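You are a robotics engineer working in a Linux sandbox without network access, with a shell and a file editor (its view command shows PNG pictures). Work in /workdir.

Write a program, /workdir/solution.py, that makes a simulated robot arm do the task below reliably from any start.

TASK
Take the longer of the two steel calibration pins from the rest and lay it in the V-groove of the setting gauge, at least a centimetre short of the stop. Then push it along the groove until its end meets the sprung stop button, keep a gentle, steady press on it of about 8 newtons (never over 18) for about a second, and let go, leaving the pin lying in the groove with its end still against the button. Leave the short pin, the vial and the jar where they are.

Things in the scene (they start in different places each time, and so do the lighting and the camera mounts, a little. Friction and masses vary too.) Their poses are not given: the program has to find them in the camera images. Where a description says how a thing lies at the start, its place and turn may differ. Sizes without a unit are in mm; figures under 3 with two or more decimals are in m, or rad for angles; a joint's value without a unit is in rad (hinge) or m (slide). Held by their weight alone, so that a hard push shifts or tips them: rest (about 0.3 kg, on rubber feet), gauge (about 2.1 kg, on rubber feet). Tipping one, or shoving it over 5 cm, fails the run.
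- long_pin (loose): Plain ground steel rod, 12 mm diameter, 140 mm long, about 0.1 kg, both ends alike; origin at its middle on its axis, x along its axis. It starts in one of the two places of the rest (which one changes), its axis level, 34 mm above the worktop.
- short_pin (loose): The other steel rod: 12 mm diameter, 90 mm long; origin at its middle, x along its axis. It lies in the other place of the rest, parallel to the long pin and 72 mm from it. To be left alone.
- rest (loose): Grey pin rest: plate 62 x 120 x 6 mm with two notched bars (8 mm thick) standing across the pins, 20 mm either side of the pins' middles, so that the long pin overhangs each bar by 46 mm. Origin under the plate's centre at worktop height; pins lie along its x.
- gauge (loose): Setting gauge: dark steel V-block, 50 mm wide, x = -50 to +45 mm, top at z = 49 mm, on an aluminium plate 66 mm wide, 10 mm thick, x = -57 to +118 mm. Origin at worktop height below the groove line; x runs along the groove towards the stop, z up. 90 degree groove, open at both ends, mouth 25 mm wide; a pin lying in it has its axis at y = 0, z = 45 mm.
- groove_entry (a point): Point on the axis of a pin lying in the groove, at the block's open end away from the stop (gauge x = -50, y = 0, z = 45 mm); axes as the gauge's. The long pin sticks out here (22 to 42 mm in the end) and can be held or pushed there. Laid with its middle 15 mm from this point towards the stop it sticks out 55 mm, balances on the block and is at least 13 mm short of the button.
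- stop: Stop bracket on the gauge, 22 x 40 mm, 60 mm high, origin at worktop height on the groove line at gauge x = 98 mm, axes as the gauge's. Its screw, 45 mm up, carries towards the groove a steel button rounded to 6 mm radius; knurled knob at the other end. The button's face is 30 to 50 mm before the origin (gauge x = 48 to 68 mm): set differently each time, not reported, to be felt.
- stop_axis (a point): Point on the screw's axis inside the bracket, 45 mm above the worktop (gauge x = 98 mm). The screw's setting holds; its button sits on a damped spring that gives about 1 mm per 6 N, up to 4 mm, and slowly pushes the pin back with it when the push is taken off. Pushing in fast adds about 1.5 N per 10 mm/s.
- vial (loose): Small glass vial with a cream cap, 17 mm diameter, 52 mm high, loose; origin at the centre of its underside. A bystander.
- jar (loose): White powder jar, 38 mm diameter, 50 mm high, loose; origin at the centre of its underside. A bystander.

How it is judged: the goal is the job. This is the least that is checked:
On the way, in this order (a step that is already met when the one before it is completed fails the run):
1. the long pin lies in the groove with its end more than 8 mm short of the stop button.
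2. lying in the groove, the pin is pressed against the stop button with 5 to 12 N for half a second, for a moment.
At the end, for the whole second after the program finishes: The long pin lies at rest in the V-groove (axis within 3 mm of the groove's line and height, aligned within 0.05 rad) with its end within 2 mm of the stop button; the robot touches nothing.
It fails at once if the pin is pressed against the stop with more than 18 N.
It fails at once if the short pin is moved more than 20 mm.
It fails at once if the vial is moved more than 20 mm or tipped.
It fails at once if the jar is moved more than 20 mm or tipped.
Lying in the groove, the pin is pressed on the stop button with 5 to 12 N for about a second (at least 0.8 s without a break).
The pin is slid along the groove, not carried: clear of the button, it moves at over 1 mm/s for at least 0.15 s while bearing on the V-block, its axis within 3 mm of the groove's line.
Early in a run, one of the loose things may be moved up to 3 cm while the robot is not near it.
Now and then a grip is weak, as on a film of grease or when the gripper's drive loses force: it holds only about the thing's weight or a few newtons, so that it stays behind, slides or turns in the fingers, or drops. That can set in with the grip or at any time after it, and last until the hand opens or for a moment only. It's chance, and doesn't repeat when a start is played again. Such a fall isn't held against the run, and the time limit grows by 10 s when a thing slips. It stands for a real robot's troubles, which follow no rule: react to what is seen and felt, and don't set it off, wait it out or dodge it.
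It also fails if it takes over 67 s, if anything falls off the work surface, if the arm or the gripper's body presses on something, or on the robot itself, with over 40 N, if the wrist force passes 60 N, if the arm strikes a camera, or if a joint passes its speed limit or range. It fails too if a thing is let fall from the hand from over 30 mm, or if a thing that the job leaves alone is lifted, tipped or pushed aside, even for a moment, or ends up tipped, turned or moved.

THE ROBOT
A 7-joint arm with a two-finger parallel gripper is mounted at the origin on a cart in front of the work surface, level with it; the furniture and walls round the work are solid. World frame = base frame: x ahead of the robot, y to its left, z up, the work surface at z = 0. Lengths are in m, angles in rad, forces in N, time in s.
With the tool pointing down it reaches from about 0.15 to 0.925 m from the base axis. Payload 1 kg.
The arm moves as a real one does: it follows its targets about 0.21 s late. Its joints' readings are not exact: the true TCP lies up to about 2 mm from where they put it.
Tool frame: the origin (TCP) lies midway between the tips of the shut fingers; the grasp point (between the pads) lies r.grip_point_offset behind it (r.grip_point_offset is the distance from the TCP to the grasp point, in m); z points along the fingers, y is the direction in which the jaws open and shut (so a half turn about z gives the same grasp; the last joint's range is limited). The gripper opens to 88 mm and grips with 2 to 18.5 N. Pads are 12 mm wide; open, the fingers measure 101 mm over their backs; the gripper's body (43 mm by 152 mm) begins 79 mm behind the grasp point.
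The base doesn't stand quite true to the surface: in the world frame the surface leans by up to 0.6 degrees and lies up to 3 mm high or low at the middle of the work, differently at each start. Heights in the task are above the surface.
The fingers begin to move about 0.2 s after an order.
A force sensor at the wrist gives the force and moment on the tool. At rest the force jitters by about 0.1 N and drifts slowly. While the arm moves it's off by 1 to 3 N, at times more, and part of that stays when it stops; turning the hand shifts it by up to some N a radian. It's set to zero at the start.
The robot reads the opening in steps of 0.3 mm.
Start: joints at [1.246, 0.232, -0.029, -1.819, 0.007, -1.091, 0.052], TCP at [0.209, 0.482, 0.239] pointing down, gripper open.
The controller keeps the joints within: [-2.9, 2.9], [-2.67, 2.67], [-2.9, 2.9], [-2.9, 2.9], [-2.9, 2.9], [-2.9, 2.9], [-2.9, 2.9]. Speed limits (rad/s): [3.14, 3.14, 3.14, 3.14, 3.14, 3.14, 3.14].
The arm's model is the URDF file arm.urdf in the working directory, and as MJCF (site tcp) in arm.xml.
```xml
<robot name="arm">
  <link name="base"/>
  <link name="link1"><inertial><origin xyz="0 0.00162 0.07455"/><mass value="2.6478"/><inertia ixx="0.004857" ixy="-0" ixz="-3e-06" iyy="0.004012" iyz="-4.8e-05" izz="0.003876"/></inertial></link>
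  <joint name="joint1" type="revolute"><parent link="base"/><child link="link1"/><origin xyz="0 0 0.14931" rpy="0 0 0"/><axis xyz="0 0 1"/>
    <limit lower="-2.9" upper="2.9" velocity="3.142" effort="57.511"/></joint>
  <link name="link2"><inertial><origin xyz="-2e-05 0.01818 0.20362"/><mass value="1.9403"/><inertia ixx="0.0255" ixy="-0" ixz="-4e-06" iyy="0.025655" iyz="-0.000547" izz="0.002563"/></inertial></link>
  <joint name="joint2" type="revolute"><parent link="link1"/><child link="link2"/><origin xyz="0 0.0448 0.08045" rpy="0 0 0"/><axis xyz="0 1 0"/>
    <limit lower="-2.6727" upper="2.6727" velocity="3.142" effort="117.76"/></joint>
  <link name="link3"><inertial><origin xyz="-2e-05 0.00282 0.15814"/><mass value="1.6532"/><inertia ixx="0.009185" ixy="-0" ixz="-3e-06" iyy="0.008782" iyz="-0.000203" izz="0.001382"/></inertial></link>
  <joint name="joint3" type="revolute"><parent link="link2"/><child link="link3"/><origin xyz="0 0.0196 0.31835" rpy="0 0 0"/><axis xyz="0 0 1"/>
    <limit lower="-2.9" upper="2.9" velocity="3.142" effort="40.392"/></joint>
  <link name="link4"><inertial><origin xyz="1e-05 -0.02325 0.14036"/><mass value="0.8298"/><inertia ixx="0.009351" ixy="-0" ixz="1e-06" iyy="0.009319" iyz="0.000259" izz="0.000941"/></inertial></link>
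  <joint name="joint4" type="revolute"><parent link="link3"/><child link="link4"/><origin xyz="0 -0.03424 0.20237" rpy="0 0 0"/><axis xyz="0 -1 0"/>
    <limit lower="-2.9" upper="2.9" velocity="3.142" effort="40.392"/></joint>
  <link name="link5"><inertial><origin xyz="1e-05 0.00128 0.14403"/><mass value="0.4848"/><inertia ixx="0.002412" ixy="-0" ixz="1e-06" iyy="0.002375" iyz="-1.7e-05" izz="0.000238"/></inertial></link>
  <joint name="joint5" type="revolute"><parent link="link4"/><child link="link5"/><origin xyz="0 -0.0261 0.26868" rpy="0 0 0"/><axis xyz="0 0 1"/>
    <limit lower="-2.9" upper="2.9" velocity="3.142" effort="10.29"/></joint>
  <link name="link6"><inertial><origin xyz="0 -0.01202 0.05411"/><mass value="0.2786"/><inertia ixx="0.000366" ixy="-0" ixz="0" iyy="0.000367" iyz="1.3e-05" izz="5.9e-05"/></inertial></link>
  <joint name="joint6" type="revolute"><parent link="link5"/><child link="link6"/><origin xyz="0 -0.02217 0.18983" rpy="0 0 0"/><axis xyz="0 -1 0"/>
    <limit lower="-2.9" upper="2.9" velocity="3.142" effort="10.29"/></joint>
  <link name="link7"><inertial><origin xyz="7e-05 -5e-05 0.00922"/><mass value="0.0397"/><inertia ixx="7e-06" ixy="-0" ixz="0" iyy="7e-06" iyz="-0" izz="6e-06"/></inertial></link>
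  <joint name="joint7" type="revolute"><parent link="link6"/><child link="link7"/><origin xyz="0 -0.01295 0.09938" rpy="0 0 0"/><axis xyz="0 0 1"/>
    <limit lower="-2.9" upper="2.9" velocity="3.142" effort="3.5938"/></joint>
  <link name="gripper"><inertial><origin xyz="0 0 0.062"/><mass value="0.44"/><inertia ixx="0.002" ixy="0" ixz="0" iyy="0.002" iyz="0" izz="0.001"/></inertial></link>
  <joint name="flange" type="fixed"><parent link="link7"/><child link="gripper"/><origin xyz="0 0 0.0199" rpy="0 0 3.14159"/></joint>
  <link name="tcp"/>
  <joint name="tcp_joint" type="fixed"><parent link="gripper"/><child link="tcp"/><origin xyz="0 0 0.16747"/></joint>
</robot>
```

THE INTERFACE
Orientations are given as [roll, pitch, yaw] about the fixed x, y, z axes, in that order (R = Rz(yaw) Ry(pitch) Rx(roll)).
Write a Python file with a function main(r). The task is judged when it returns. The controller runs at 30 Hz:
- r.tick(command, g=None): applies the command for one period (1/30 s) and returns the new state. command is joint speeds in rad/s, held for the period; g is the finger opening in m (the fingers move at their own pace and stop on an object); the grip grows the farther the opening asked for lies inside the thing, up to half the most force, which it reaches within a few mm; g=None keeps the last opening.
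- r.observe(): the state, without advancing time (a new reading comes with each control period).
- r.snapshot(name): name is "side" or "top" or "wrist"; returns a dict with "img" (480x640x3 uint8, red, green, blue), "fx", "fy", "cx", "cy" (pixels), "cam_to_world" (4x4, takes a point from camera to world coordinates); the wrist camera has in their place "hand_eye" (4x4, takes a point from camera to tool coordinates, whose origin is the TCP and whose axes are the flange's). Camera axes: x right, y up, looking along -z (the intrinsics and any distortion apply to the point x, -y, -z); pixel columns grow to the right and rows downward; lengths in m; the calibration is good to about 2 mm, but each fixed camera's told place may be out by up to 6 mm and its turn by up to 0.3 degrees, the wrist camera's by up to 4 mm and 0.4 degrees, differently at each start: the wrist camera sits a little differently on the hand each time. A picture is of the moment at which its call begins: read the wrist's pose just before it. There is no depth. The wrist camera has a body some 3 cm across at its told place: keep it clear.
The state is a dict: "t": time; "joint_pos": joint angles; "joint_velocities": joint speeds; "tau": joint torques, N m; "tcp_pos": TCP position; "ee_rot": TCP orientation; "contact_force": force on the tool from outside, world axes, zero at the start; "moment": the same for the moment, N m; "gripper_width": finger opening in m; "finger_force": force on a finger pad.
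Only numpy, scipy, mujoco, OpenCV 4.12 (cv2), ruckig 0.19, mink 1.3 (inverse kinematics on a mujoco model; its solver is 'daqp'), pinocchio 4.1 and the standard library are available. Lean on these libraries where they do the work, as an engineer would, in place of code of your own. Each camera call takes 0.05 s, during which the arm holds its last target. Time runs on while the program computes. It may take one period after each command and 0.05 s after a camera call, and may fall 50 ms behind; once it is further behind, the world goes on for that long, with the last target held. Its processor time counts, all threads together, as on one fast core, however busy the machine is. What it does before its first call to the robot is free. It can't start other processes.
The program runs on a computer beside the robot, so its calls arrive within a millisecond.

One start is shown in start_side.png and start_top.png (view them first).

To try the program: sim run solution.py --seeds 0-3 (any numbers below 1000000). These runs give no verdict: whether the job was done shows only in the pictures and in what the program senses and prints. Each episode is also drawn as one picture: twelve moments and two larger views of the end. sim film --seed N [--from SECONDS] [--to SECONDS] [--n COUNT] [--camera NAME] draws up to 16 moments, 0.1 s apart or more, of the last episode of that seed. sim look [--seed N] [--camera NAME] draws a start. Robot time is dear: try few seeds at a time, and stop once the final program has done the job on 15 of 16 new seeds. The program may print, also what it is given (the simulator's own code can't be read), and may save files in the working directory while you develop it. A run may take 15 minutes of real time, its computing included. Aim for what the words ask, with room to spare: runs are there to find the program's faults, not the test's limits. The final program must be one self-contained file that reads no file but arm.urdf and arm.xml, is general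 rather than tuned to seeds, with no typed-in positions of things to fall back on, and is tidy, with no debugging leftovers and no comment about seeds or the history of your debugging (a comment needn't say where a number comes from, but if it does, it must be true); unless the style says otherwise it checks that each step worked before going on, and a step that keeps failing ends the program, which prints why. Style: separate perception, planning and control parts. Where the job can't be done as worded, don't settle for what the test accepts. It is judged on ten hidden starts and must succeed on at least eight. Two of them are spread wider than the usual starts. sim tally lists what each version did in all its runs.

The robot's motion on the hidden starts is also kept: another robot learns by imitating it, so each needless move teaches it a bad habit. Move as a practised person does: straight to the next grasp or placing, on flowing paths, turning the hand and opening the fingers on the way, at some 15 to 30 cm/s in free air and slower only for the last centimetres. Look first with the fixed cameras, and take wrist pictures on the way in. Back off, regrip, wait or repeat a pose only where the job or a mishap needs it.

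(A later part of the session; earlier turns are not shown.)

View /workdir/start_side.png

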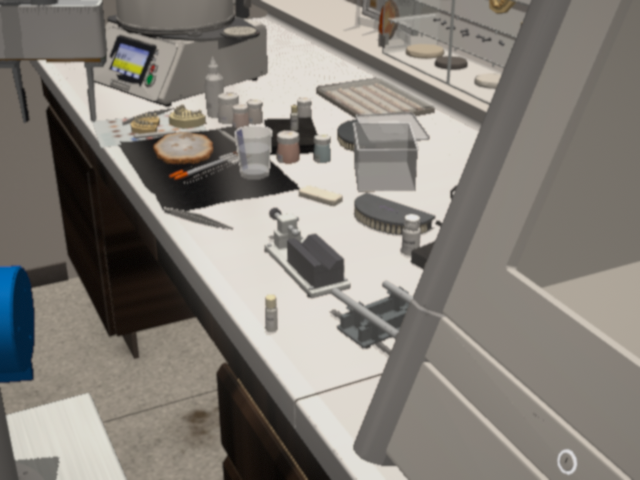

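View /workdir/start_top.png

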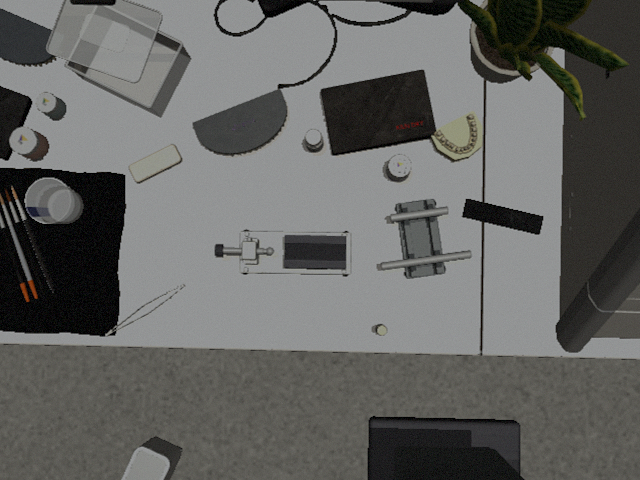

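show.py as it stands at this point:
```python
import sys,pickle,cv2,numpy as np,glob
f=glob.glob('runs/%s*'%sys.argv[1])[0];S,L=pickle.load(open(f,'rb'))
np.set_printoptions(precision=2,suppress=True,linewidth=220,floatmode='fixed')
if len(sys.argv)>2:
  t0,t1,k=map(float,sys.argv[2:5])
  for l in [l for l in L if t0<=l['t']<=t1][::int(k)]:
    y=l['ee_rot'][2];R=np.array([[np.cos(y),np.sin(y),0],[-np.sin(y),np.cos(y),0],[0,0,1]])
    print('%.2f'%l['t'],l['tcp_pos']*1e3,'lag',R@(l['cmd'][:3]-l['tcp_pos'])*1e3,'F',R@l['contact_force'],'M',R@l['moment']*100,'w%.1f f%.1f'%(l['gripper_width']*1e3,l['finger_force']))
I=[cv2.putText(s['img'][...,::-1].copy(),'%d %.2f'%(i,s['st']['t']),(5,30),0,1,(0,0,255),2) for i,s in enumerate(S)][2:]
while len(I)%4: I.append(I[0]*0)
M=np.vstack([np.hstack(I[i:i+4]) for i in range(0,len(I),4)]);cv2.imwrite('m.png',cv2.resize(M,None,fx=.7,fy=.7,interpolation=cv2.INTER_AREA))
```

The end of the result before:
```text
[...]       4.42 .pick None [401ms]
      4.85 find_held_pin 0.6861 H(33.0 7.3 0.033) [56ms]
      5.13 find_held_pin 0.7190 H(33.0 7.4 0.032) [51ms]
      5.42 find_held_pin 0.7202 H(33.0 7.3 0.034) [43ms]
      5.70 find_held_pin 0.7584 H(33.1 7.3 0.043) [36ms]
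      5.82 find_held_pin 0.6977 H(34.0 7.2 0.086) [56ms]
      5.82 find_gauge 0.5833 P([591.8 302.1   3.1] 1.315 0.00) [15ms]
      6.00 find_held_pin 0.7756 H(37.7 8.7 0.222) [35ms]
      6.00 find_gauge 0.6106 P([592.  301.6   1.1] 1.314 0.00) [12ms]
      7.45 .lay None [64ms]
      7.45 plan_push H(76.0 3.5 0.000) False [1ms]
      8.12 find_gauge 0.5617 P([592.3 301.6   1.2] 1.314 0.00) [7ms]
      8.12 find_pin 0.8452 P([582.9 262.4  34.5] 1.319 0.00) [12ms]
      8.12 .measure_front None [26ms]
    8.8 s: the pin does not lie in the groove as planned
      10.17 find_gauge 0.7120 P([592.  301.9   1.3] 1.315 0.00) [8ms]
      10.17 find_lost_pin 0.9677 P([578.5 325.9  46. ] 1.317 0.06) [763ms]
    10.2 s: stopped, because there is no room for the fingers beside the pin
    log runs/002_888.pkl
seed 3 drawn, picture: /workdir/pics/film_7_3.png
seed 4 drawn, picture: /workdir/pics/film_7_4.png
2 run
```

```bash
cd /workdir; python3 show.py 002 4.3 8.3 2; cp m.png m0.png; python3 show.py 003 8.8 16 3
```

View /workdir/m0.png

View /workdir/m.png

```text
4.32 [533.65 124.50  29.27] lag [ 0.27  0.20 -0.56] F [-2.14 -1.20 -0.15] M [-4.46  6.59 -0.18] w15.7 f0.0
4.38 [533.69 124.55  29.18] lag [ 0.25  0.26 -0.47] F [-2.04 -1.14  0.43] M [-2.96  8.04 -0.29] w11.6 f9.2
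4.45 [533.69 124.56  29.16] lag [ 0.24  0.27 -0.40] F [-2.12 -1.17  0.69] M [-2.98  8.51 -0.90] w11.6 f9.2
4.52 [533.70 124.55  29.14] lag [0.24 0.28 0.90] F [-2.08 -0.96  0.87] M [-1.50  8.14 -0.09] w11.6 f9.2
4.58 [533.70 124.55  29.14] lag [0.22 0.27 5.34] F [-1.93 -1.20  0.90] M [-5.45  5.23 -0.33] w11.6 f9.2
4.65 [533.58 124.53  29.31] lag [ 0.16  0.17 12.41] F [-2.52 -2.14 -0.42] M [-15.95  13.06  -1.76] w11.6 f9.3
4.72 [532.23 124.89  31.11] lag [-0.87 -0.79 18.60] F [-2.07 -1.84 -1.39] M [-12.83   8.35  -2.64] w11.6 f9.3
4.78 [530.90 124.57  35.31] lag [-1.32 -2.08 22.19] F [-2.21 -0.76 -0.83] M [-2.20 10.82  0.32] w11.6 f9.2
4.85 [531.29 124.21  41.75] lag [-0.83 -1.95 23.28] F [-1.93 -1.64 -0.54] M [-3.07  9.72 -0.16] w11.6 f9.2
4.97 [533.14 124.18  54.44] lag [ 0.29 -0.94 11.71] F [-1.57 -1.00 -0.94] M [-4.24  9.75 -0.45] w11.6 f9.2
5.03 [533.71 124.49  59.56] lag [ 1.36 -3.74  6.64] F [-1.71 -1.19 -0.96] M [-4.01  9.19  0.88] w11.6 f9.2
5.10 [534.13 125.09  62.57] lag [ 4.57 -9.23  3.62] F [-1.70 -1.35 -1.14] M [-2.68  9.49 -0.03] w11.6 f9.2
5.22 [537.25 130.19  65.81] lag [ 11.89 -15.52   0.39] F [-2.32 -1.48 -1.25] M [-2.27  9.84  0.69] w11.6 f9.2
5.28 [539.97 135.77  66.81] lag [ 16.17 -18.10  -0.61] F [-1.70 -1.23 -0.86] M [-2.87 10.49 -0.23] w11.6 f9.2
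5.35 [542.54 142.43  67.19] lag [ 19.82 -19.85  -1.00] F [-1.75 -0.30 -1.36] M [-1.62  9.99  0.15] w11.6 f9.2
5.42 [545.42 150.45  67.35] lag [ 26.92 -23.77  -1.16] F [-1.42 -0.72 -1.43] M [-2.47  9.05  0.37] w11.6 f9.2
5.53 [551.28 167.40  67.49] lag [ 23.99 -16.10  -1.30] F [-1.06 -1.32 -1.93] M [-4.93  5.75  0.59] w11.6 f9.2
5.60 [554.34 176.41  67.52] lag [ 26.34 -14.98  -1.33] F [-0.89 -1.62 -0.96] M [-2.47  6.78 -0.04] w11.6 f9.2
5.67 [557.26 185.65  67.50] lag [ 28.43 -13.62  -1.31] F [-1.50 -1.17 -0.63] M [-2.63  6.80  0.91] w11.6 f9.2
5.78 [563.13 203.28  67.53] lag [27.35 -8.90 -1.34] F [-0.91 -0.79 -0.21] M [-2.94  4.07  0.32] w11.6 f9.2
5.90 [568.80 220.09  67.52] lag [20.75 -6.07 -1.37] F [-0.74 -0.27 -1.04] M [-1.32  2.55 -0.18] w11.6 f9.2
5.97 [571.78 227.96  67.48] lag [14.97 -4.94 -2.55] F [-0.41 -0.84 -1.60] M [-2.24  1.86  0.16] w11.6 f9.2
6.08 [576.05 237.08  66.63] lag [ 4.94 -0.88 -5.65] F [ 0.13 -0.55 -0.85] M [-3.84  0.53 -0.24] w11.6 f9.2
6.15 [577.14 239.60  65.32] lag [ 1.46  0.07 -7.61] F [ 0.08 -0.65 -1.34] M [-2.95  1.77 -0.26] w11.6 f9.2
6.22 [577.12 240.47  63.34] lag [-0.15  0.09 -8.96] F [ 0.21 -0.59 -0.89] M [-0.19  2.80  0.89] w11.6 f9.2
6.28 [577.69 240.67  61.04] lag [ -1.26   0.81 -10.00] F [-0.55  0.09 -0.97] M [-1.43  4.56  0.58] w11.6 f9.2
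6.35 [578.26 240.57  58.53] lag [ -2.09   1.59 -10.83] F [-0.35  0.04 -0.95] M [-1.23  2.82 -0.04] w11.6 f9.2
6.42 [578.01 239.70  55.32] lag [ -1.96   1.78 -10.95] F [-0.25 -0.72 -1.06] M [-2.19  4.06  0.55] w11.6 f9.2
6.48 [577.30 239.12  51.76] lag [ -1.99   1.45 -10.02] F [-0.27 -0.12 -1.09] M [-1.12  3.72  0.18] w11.6 f9.2
6.55 [576.58 238.62  48.28] lag [-1.71  0.95 -6.92] F [-0.05 -0.68 -0.98] M [-0.60  4.01  0.48] w11.6 f9.2
6.62 [575.93 238.05  45.41] lag [-0.90  0.50 -3.49] F [-0.08 -0.28 -1.18] M [-1.52  4.94 -0.26] w11.6 f9.2
6.68 [575.54 237.59  43.67] lag [-0.37  0.25 -2.14] F [-0.24 -0.19 -1.09] M [-0.29  3.95  0.88] w11.6 f9.2
6.75 [575.52 237.42  42.86] lag [-0.20  0.27 -2.00] F [-0.10 -0.32 -0.92] M [-0.48  1.77  1.10] w11.6 f9.2
6.82 [575.59 237.38  42.36] lag [-0.19  0.36 -2.16] F [-0.02 -0.34 -1.01] M [-0.23  1.83  1.33] w11.6 f9.2
6.88 [575.61 237.33  41.80] lag [-0.17  0.39 -2.27] F [-0.05 -0.46 -0.76] M [0.70 1.97 1.30] w11.6 f9.3
6.95 [575.58 237.31  41.15] lag [-0.14  0.37 -2.29] F [-0.03 -0.46 -0.50] M [0.57 1.55 0.74] w11.6 f9.2
7.02 [575.54 237.28  40.47] lag [-0.12  0.35 -2.27] F [-0.17 -0.42 -0.53] M [0.30 1.13 1.12] w11.6 f9.3
7.08 [575.46 237.28  39.80] lag [-0.11  0.27 -2.27] F [-0.22  0.12  0.05] M [8.86 1.01 0.60] w11.6 f9.2
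7.15 [575.45 237.28  39.34] lag [-0.12  0.27 -2.48] F [-0.80  0.41  1.88] M [15.11  7.60  2.53] w11.6 f9.3
7.22 [575.50 237.24  38.93] lag [-0.10  0.33 -2.68] F [-1.04  0.91  2.91] M [22.45 11.06  3.04] w11.6 f9.3
7.28 [575.56 237.19  38.45] lag [-0.07  0.39 -1.67] F [-1.17  1.00  3.95] M [28.08 13.33  3.59] w11.6 f9.3
7.35 [575.64 237.13  37.98] lag [-0.03  0.49  0.46] F [-1.06  0.90  3.81] M [23.79 12.00  2.53] w11.6 f9.3
7.42 [575.81 237.26  37.71] lag [-0.20  0.63  1.44] F [ 0.04 -0.48 -0.20] M [-2.22 -0.06  0.81] w13.7 f0.0
7.48 [575.74 237.34  37.63] lag [-0.32  0.56  1.58] F [-0.26 -0.25  0.19] M [-1.16 -0.32 -0.19] w19.1 f0.0
7.55 [575.38 237.16  37.62] lag [-1.55  0.94  2.14] F [-0.12 -0.33  0.12] M [-0.61  0.21  0.44] w20.6 f0.0
7.62 [575.05 237.09  37.56] lag [-6.10  1.04  2.81] F [-0.11 -0.40  0.07] M [-1.21 -0.54 -0.18] w20.9 f0.0
7.68 [574.14 236.59  37.62] lag [-13.33  -0.15   3.35] F [ 0.06 -0.53  0.00] M [-0.60 -0.58  0.03] w20.9 f0.0
7.75 [572.59 234.37  38.20] lag [-20.36  -1.92   3.38] F [ 0.21 -0.48 -0.12] M [-0.17 -1.91  1.21] w20.9 f0.0
7.82 [571.32 229.56  39.11] lag [-24.34  -2.63   3.07] F [-0.00 -0.65 -0.13] M [-0.64 -1.43  0.13] w20.9 f0.0
7.88 [570.17 222.18  40.13] lag [-23.15  -1.89   2.66] F [ 0.36 -1.61  0.28] M [-1.44 -0.14  0.85] w20.9 f0.0
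7.95 [569.00 214.02  41.10] lag [-17.79  -0.24   2.29] F [ 0.67  0.02 -0.10] M [-1.08  0.68  0.83] w20.9 f0.0
8.02 [567.65 206.91  41.97] lag [-10.98   0.48   1.69] F [-0.34 -0.12  0.37] M [-1.27  2.38  0.08] w20.9 f0.0
8.08 [566.50 202.04  42.71] lag [-5.98  0.60  0.95] F [-0.65 -0.37 -0.26] M [-0.89  1.76  0.53] w20.9 f0.0
8.20 [565.37 198.32  43.45] lag [-2.10  0.46  0.21] F [-0.26 -0.53 -0.10] M [-1.48  0.01  0.17] w20.9 f0.0
8.27 [565.03 197.61  43.57] lag [-1.32  0.32  0.09] F [ 0.11 -0.29  0.07] M [-0.99  0.09  0.90] w20.9 f0.0
8.82 [579.77 243.06  60.87] lag [ 8.65 -6.19 -3.89] F [ 0.46  0.28 -1.60] M [-0.94  1.08  0.83] w11.6 f9.3
8.97 [584.21 249.46  58.49] lag [ 2.70 -1.29 -2.89] F [ 0.10 -0.04 -1.75] M [-0.89  2.90  0.72] w11.6 f9.3
9.07 [584.94 250.75  57.08] lag [ 1.09 -0.66 -4.03] F [ 0.42  0.28 -1.50] M [-0.30  4.48  0.36] w11.6 f9.3
9.17 [585.25 251.63  55.75] lag [-0.11 -0.47 -7.67] F [ 0.17  0.29 -1.10] M [0.31 3.48 0.11] w11.6 f9.2
9.27 [586.01 252.71  53.04] lag [-1.49  0.18 -9.96] F [ 0.26  0.72 -1.39] M [0.96 3.64 0.84] w11.6 f9.2
9.37 [587.07 252.98  49.22] lag [-2.01  1.12 -9.74] F [ 0.30  0.63 -1.32] M [-0.41  3.46  0.23] w11.6 f9.2
9.47 [586.86 252.21  44.71] lag [-1.26  0.88 -4.75] F [-0.05  0.51 -1.25] M [0.54 4.46 0.33] w11.6 f9.3
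9.57 [586.57 251.53  42.09] lag [-0.62  0.55 -2.67] F [-0.10  0.33 -1.19] M [ 0.35  4.19 -0.07] w11.6 f9.2
9.67 [586.80 251.31  41.18] lag [-0.40  0.76 -2.76] F [ 0.11  0.39 -1.24] M [0.45 3.92 0.28] w11.6 f9.3
9.77 [586.88 251.23  40.35] lag [-0.33  0.83 -2.93] F [ 0.19  0.38 -1.02] M [1.20 3.31 1.14] w11.6 f9.3
9.87 [586.82 251.19  39.35] lag [-0.30  0.77 -2.93] F [ 0.26  0.64 -1.18] M [3.07 2.00 1.57] w11.6 f9.3
9.97 [586.76 251.16  38.30] lag [-0.29  0.69 -2.88] F [-0.08  0.56 -1.22] M [3.21 1.58 1.65] w11.6 f9.3
10.07 [586.52 251.16  37.36] lag [-0.30  0.45 -2.94] F [0.18 1.44 0.35] M [19.51  4.42  2.34] w11.6 f9.3
10.17 [586.63 251.08  36.63] lag [-0.24  0.55 -3.20] F [-0.24  2.03  1.78] M [30.48  4.69  4.56] w11.6 f9.3
10.27 [586.77 250.99  35.82] lag [-0.14  0.69 -2.14] F [-0.85  2.48  2.92] M [37.11  7.89  4.40] w11.6 f9.3
10.37 [586.91 250.93  35.27] lag [-0.08  0.83  1.02] F [-0.48  2.51  2.58] M [34.28  6.63  4.16] w11.6 f9.3
10.47 [587.24 251.15  35.21] lag [-0.33  1.12  1.47] F [ 0.31  0.64 -0.31] M [ 0.78 -0.01 -0.11] w19.1 f0.0
10.57 [586.58 250.91  35.19] lag [-3.19  0.22  2.30] F [ 0.36  0.48 -0.24] M [ 0.85 -0.07  0.62] w20.6 f0.0
10.67 [586.45 250.47  35.74] lag [-13.30   0.19   2.62] F [ 0.22  0.54 -0.46] M [ 0.28 -0.36  0.74] w20.9 f0.0
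10.77 [586.89 246.40  37.33] lag [-23.87   0.77   1.89] F [ 0.60  0.53 -0.53] M [ 0.33 -2.79  0.15] w20.9 f0.0
10.87 [587.18 236.03  38.58] lag [-25.31   0.77   1.51] F [ 0.30  0.59 -0.54] M [ 0.46 -0.72  0.41] w20.9 f0.0
10.97 [587.82 223.15  39.73] lag [-16.76   0.63   1.22] F [ 0.02  0.42 -0.21] M [ 0.49  1.09 -0.04] w20.9 f0.0
11.07 [588.32 213.51  40.80] lag [-7.31  0.60  0.33] F [ 0.17  0.40 -0.47] M [0.60 2.12 1.00] w20.9 f0.0
11.22 [588.76 208.14  41.63] lag [-1.93  0.81 -0.51] F [ 0.09  0.51 -0.11] M [0.21 1.52 0.96] w20.9 f0.0
11.32 [588.69 207.33  41.74] lag [-1.12  0.72 -0.61] F [ 0.13  0.73 -0.44] M [ 0.67  0.02 -0.08] w17.0 f0.0
11.42 [588.63 207.04  41.76] lag [-0.83  0.64 -0.64] F [ 0.12  0.45 -0.32] M [ 0.61 -0.28  0.31] w3.4 f0.0
11.52 [588.60 206.86  41.78] lag [-0.32  0.61 -0.66] F [ 0.30  0.47 -0.45] M [ 0.57 -0.24  0.81] w0.5 f0.0
11.62 [588.61 206.77  41.79] lag [ 1.25  0.59 -0.66] F [ 0.14  0.56 -0.25] M [0.93 0.67 1.03] w0.5 f0.0
11.72 [588.61 206.76  41.80] lag [ 2.69  0.60 -0.67] F [ 0.39  0.55 -0.39] M [ 0.73 -0.36  0.10] w0.5 f0.0
11.82 [588.48 207.12  41.79] lag [ 3.72  0.48 -0.67] F [ 0.11  0.60 -0.60] M [0.89 0.88 0.11] w0.5 f0.0
11.92 [588.17 208.32  41.94] lag [ 3.92  0.23 -0.81] F [ 0.25  0.20 -0.25] M [0.27 0.20 0.67] w0.5 f0.0
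12.02 [588.39 209.91  42.46] lag [ 3.74  0.51 -1.34] F [-0.25  0.53 -0.48] M [2.81 6.10 0.54] w0.5 f0.2
12.12 [588.45 211.45  42.50] lag [ 3.59  0.63 -1.38] F [-0.08  0.53 -0.07] M [4.27 6.81 0.10] w0.5 f0.2
12.22 [588.49 212.95  42.31] lag [ 3.50  0.74 -1.19] F [-0.35  0.85  0.03] M [ 4.57  6.89 -0.01] w0.5 f0.2
12.32 [588.51 214.38  42.15] lag [ 3.47  0.81 -1.03] F [-0.24  0.64 -0.06] M [3.54 7.81 0.33] w0.5 f0.2
12.42 [588.49 215.75  42.05] lag [ 3.51  0.86 -0.93] F [-0.27  0.52  0.02] M [3.72 7.38 0.14] w0.5 f0.2
12.52 [588.44 217.06  41.97] lag [ 3.59  0.86 -0.85] F [-0.41  0.67  0.01] M [4.75 8.09 0.41] w0.5 f0.2
12.62 [588.38 218.39  41.92] lag [ 3.66  0.85 -0.80] F [-0.39  0.47 -0.01] M [4.84 8.73 0.34] w0.5 f0.2
12.72 [588.20 220.25  41.88] lag [ 3.20  0.75 -0.76] F [-0.05  0.76  0.13] M [5.80 7.85 0.12] w0.5 f0.2
12.82 [588.04 221.94  41.84] lag [ 2.90  0.66 -0.72] F [-0.27  0.87  0.01] M [6.17 7.53 0.99] w0.5 f0.2
12.92 [587.95 223.46  41.83] lag [ 2.77  0.64 -0.71] F [-0.13  0.30 -0.07] M [5.61 7.28 0.86] w0.5 f0.2
13.02 [587.89 224.91  41.84] lag [ 2.72  0.64 -0.71] F [-0.20  0.59  0.02] M [6.41 7.15 1.44] w0.5 f0.2
13.12 [587.82 226.33  41.83] lag [ 2.71  0.63 -0.70] F [-0.29  0.93 -0.04] M [6.15 8.64 0.95] w0.5 f0.3
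13.22 [587.80 226.80  41.80] lag [ 3.63  0.63 -0.67] F [-2.48  0.83  0.53] M [ 5.95 45.18  0.50] w0.5 f1.2
13.32 [587.78 227.18  41.77] lag [ 4.34  0.64 -0.64] F [-4.19  1.01  1.09] M [ 9.09 76.12  1.21] w0.5 f2.1
13.42 [587.78 227.54  41.74] lag [ 4.57  0.67 -0.61] F [-5.72  1.19  1.41] M [ 13.36 106.51   0.87] w0.5 f2.9
13.52 [587.78 227.65  41.72] lag [ 4.77  0.68 -0.60] F [-6.19  1.31  1.72] M [ 16.48 113.24   0.69] w0.5 f3.1
13.62 [587.78 227.71  41.71] lag [ 4.89  0.69 -0.59] F [-6.46  1.40  1.79] M [ 18.32 119.53   1.79] w0.5 f3.3
13.72 [587.78 227.75  41.71] lag [ 5.00  0.69 -0.58] F [-6.61  1.47  1.85] M [ 19.58 123.35   1.06] w0.5 f3.4
13.82 [587.79 227.77  41.70] lag [ 5.06  0.70 -0.58] F [-6.83  1.40  2.10] M [ 20.84 125.23   1.61] w0.5 f3.4
13.92 [587.79 227.79  41.70] lag [ 5.15  0.70 -0.58] F [-6.76  1.49  2.07] M [ 20.99 126.82   2.12] w0.5 f3.5
14.02 [587.79 227.80  41.71] lag [ 5.20  0.70 -0.58] F [-6.86  1.49  2.09] M [ 22.07 127.97   1.66] w0.5 f3.5
14.12 [587.79 227.80  41.70] lag [ 5.26  0.70 -0.57] F [-6.80  1.48  2.15] M [ 22.52 129.26   1.77] w0.5 f3.5
14.22 [587.79 227.80  41.70] lag [ 5.28  0.71 -0.58] F [-6.83  1.71  2.14] M [ 23.06 130.13   1.48] w0.5 f3.6
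14.32 [587.79 227.82  41.70] lag [ 5.26  0.71 -0.57] F [-7.00  1.60  2.23] M [ 22.14 129.96   1.37] w0.5 f3.6
14.42 [587.79 227.82  41.69] lag [ 5.26  0.71 -0.57] F [-7.02  1.64  2.31] M [ 22.04 131.17   1.07] w0.5 f3.6
14.52 [587.79 227.82  41.70] lag [ 5.26  0.71 -0.57] F [-7.10  1.61  2.21] M [ 22.77 131.19   1.92] w0.5 f3.6
14.62 [587.79 227.83  41.70] lag [ 5.26  0.71 -0.57] F [-6.94  1.50  2.22] M [ 22.45 131.82   1.96] w0.5 f3.6
14.77 [587.79 227.82  41.69] lag [ 5.21  0.69 -0.57] F [-7.06  1.71  2.14] M [ 23.14 131.44   2.03] w0.5 f3.6
14.87 [587.79 227.82  41.70] lag [ 3.19  0.67 -0.57] F [-7.09  1.70  2.18] M [ 23.35 131.24   2.19] w0.5 f3.6
14.97 [587.79 227.83  41.69] lag [ 0.38  0.68 -0.57] F [-6.91  1.70  2.18] M [ 22.91 131.06   1.65] w0.5 f3.6
15.07 [587.88 227.74  41.67] lag [-2.33  0.78 -0.54] F [-4.91  2.29  1.88] M [33.13 89.71  1.74] w0.5 f2.5
15.17 [588.12 227.40  41.37] lag [-4.77  1.03 -0.24] F [-2.47  1.81  2.10] M [28.77 49.92  1.72] w0.5 f1.4
15.27 [588.17 226.91  41.22] lag [-5.80  1.03 -0.09] F [-1.21  1.10  0.73] M [11.52 23.38  1.63] w0.5 f0.7
15.37 [588.09 226.27  41.41] lag [-5.17  0.93 -0.29] F [ 0.26  0.21 -0.04] M [ 0.15 -0.30  0.94] w0.5 f0.0
15.47 [587.93 224.96  41.61] lag [-3.87  0.71  0.85] F [ 0.23  0.34 -0.33] M [ 0.63  0.51 -0.19] w0.5 f0.0
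15.57 [587.95 224.02  42.22] lag [-2.93  0.69  8.24] F [ 0.06  0.29 -0.37] M [0.24 0.38 0.30] w0.5 f0.0
15.67 [586.76 223.48  45.36] lag [-2.45 -0.52 19.21] F [ 0.72 -0.15 -0.28] M [ 0.38 -1.60  0.31] w0.5 f0.0
15.77 [586.51 221.57  53.66] lag [-0.55 -0.86 25.90] F [ 0.08  0.44 -0.90] M [0.84 0.66 0.27] w0.5 f0.0
15.87 [587.72 220.71  66.56] lag [ 0.37  0.32 26.66] F [-0.04  0.31 -0.57] M [0.47 0.38 0.46] w0.5 f0.0
15.97 [588.48 220.81  80.43] lag [ 0.30  1.07 19.81] F [-0.47  0.09 -0.46] M [0.85 0.57 0.33] w0.5 f0.0
```

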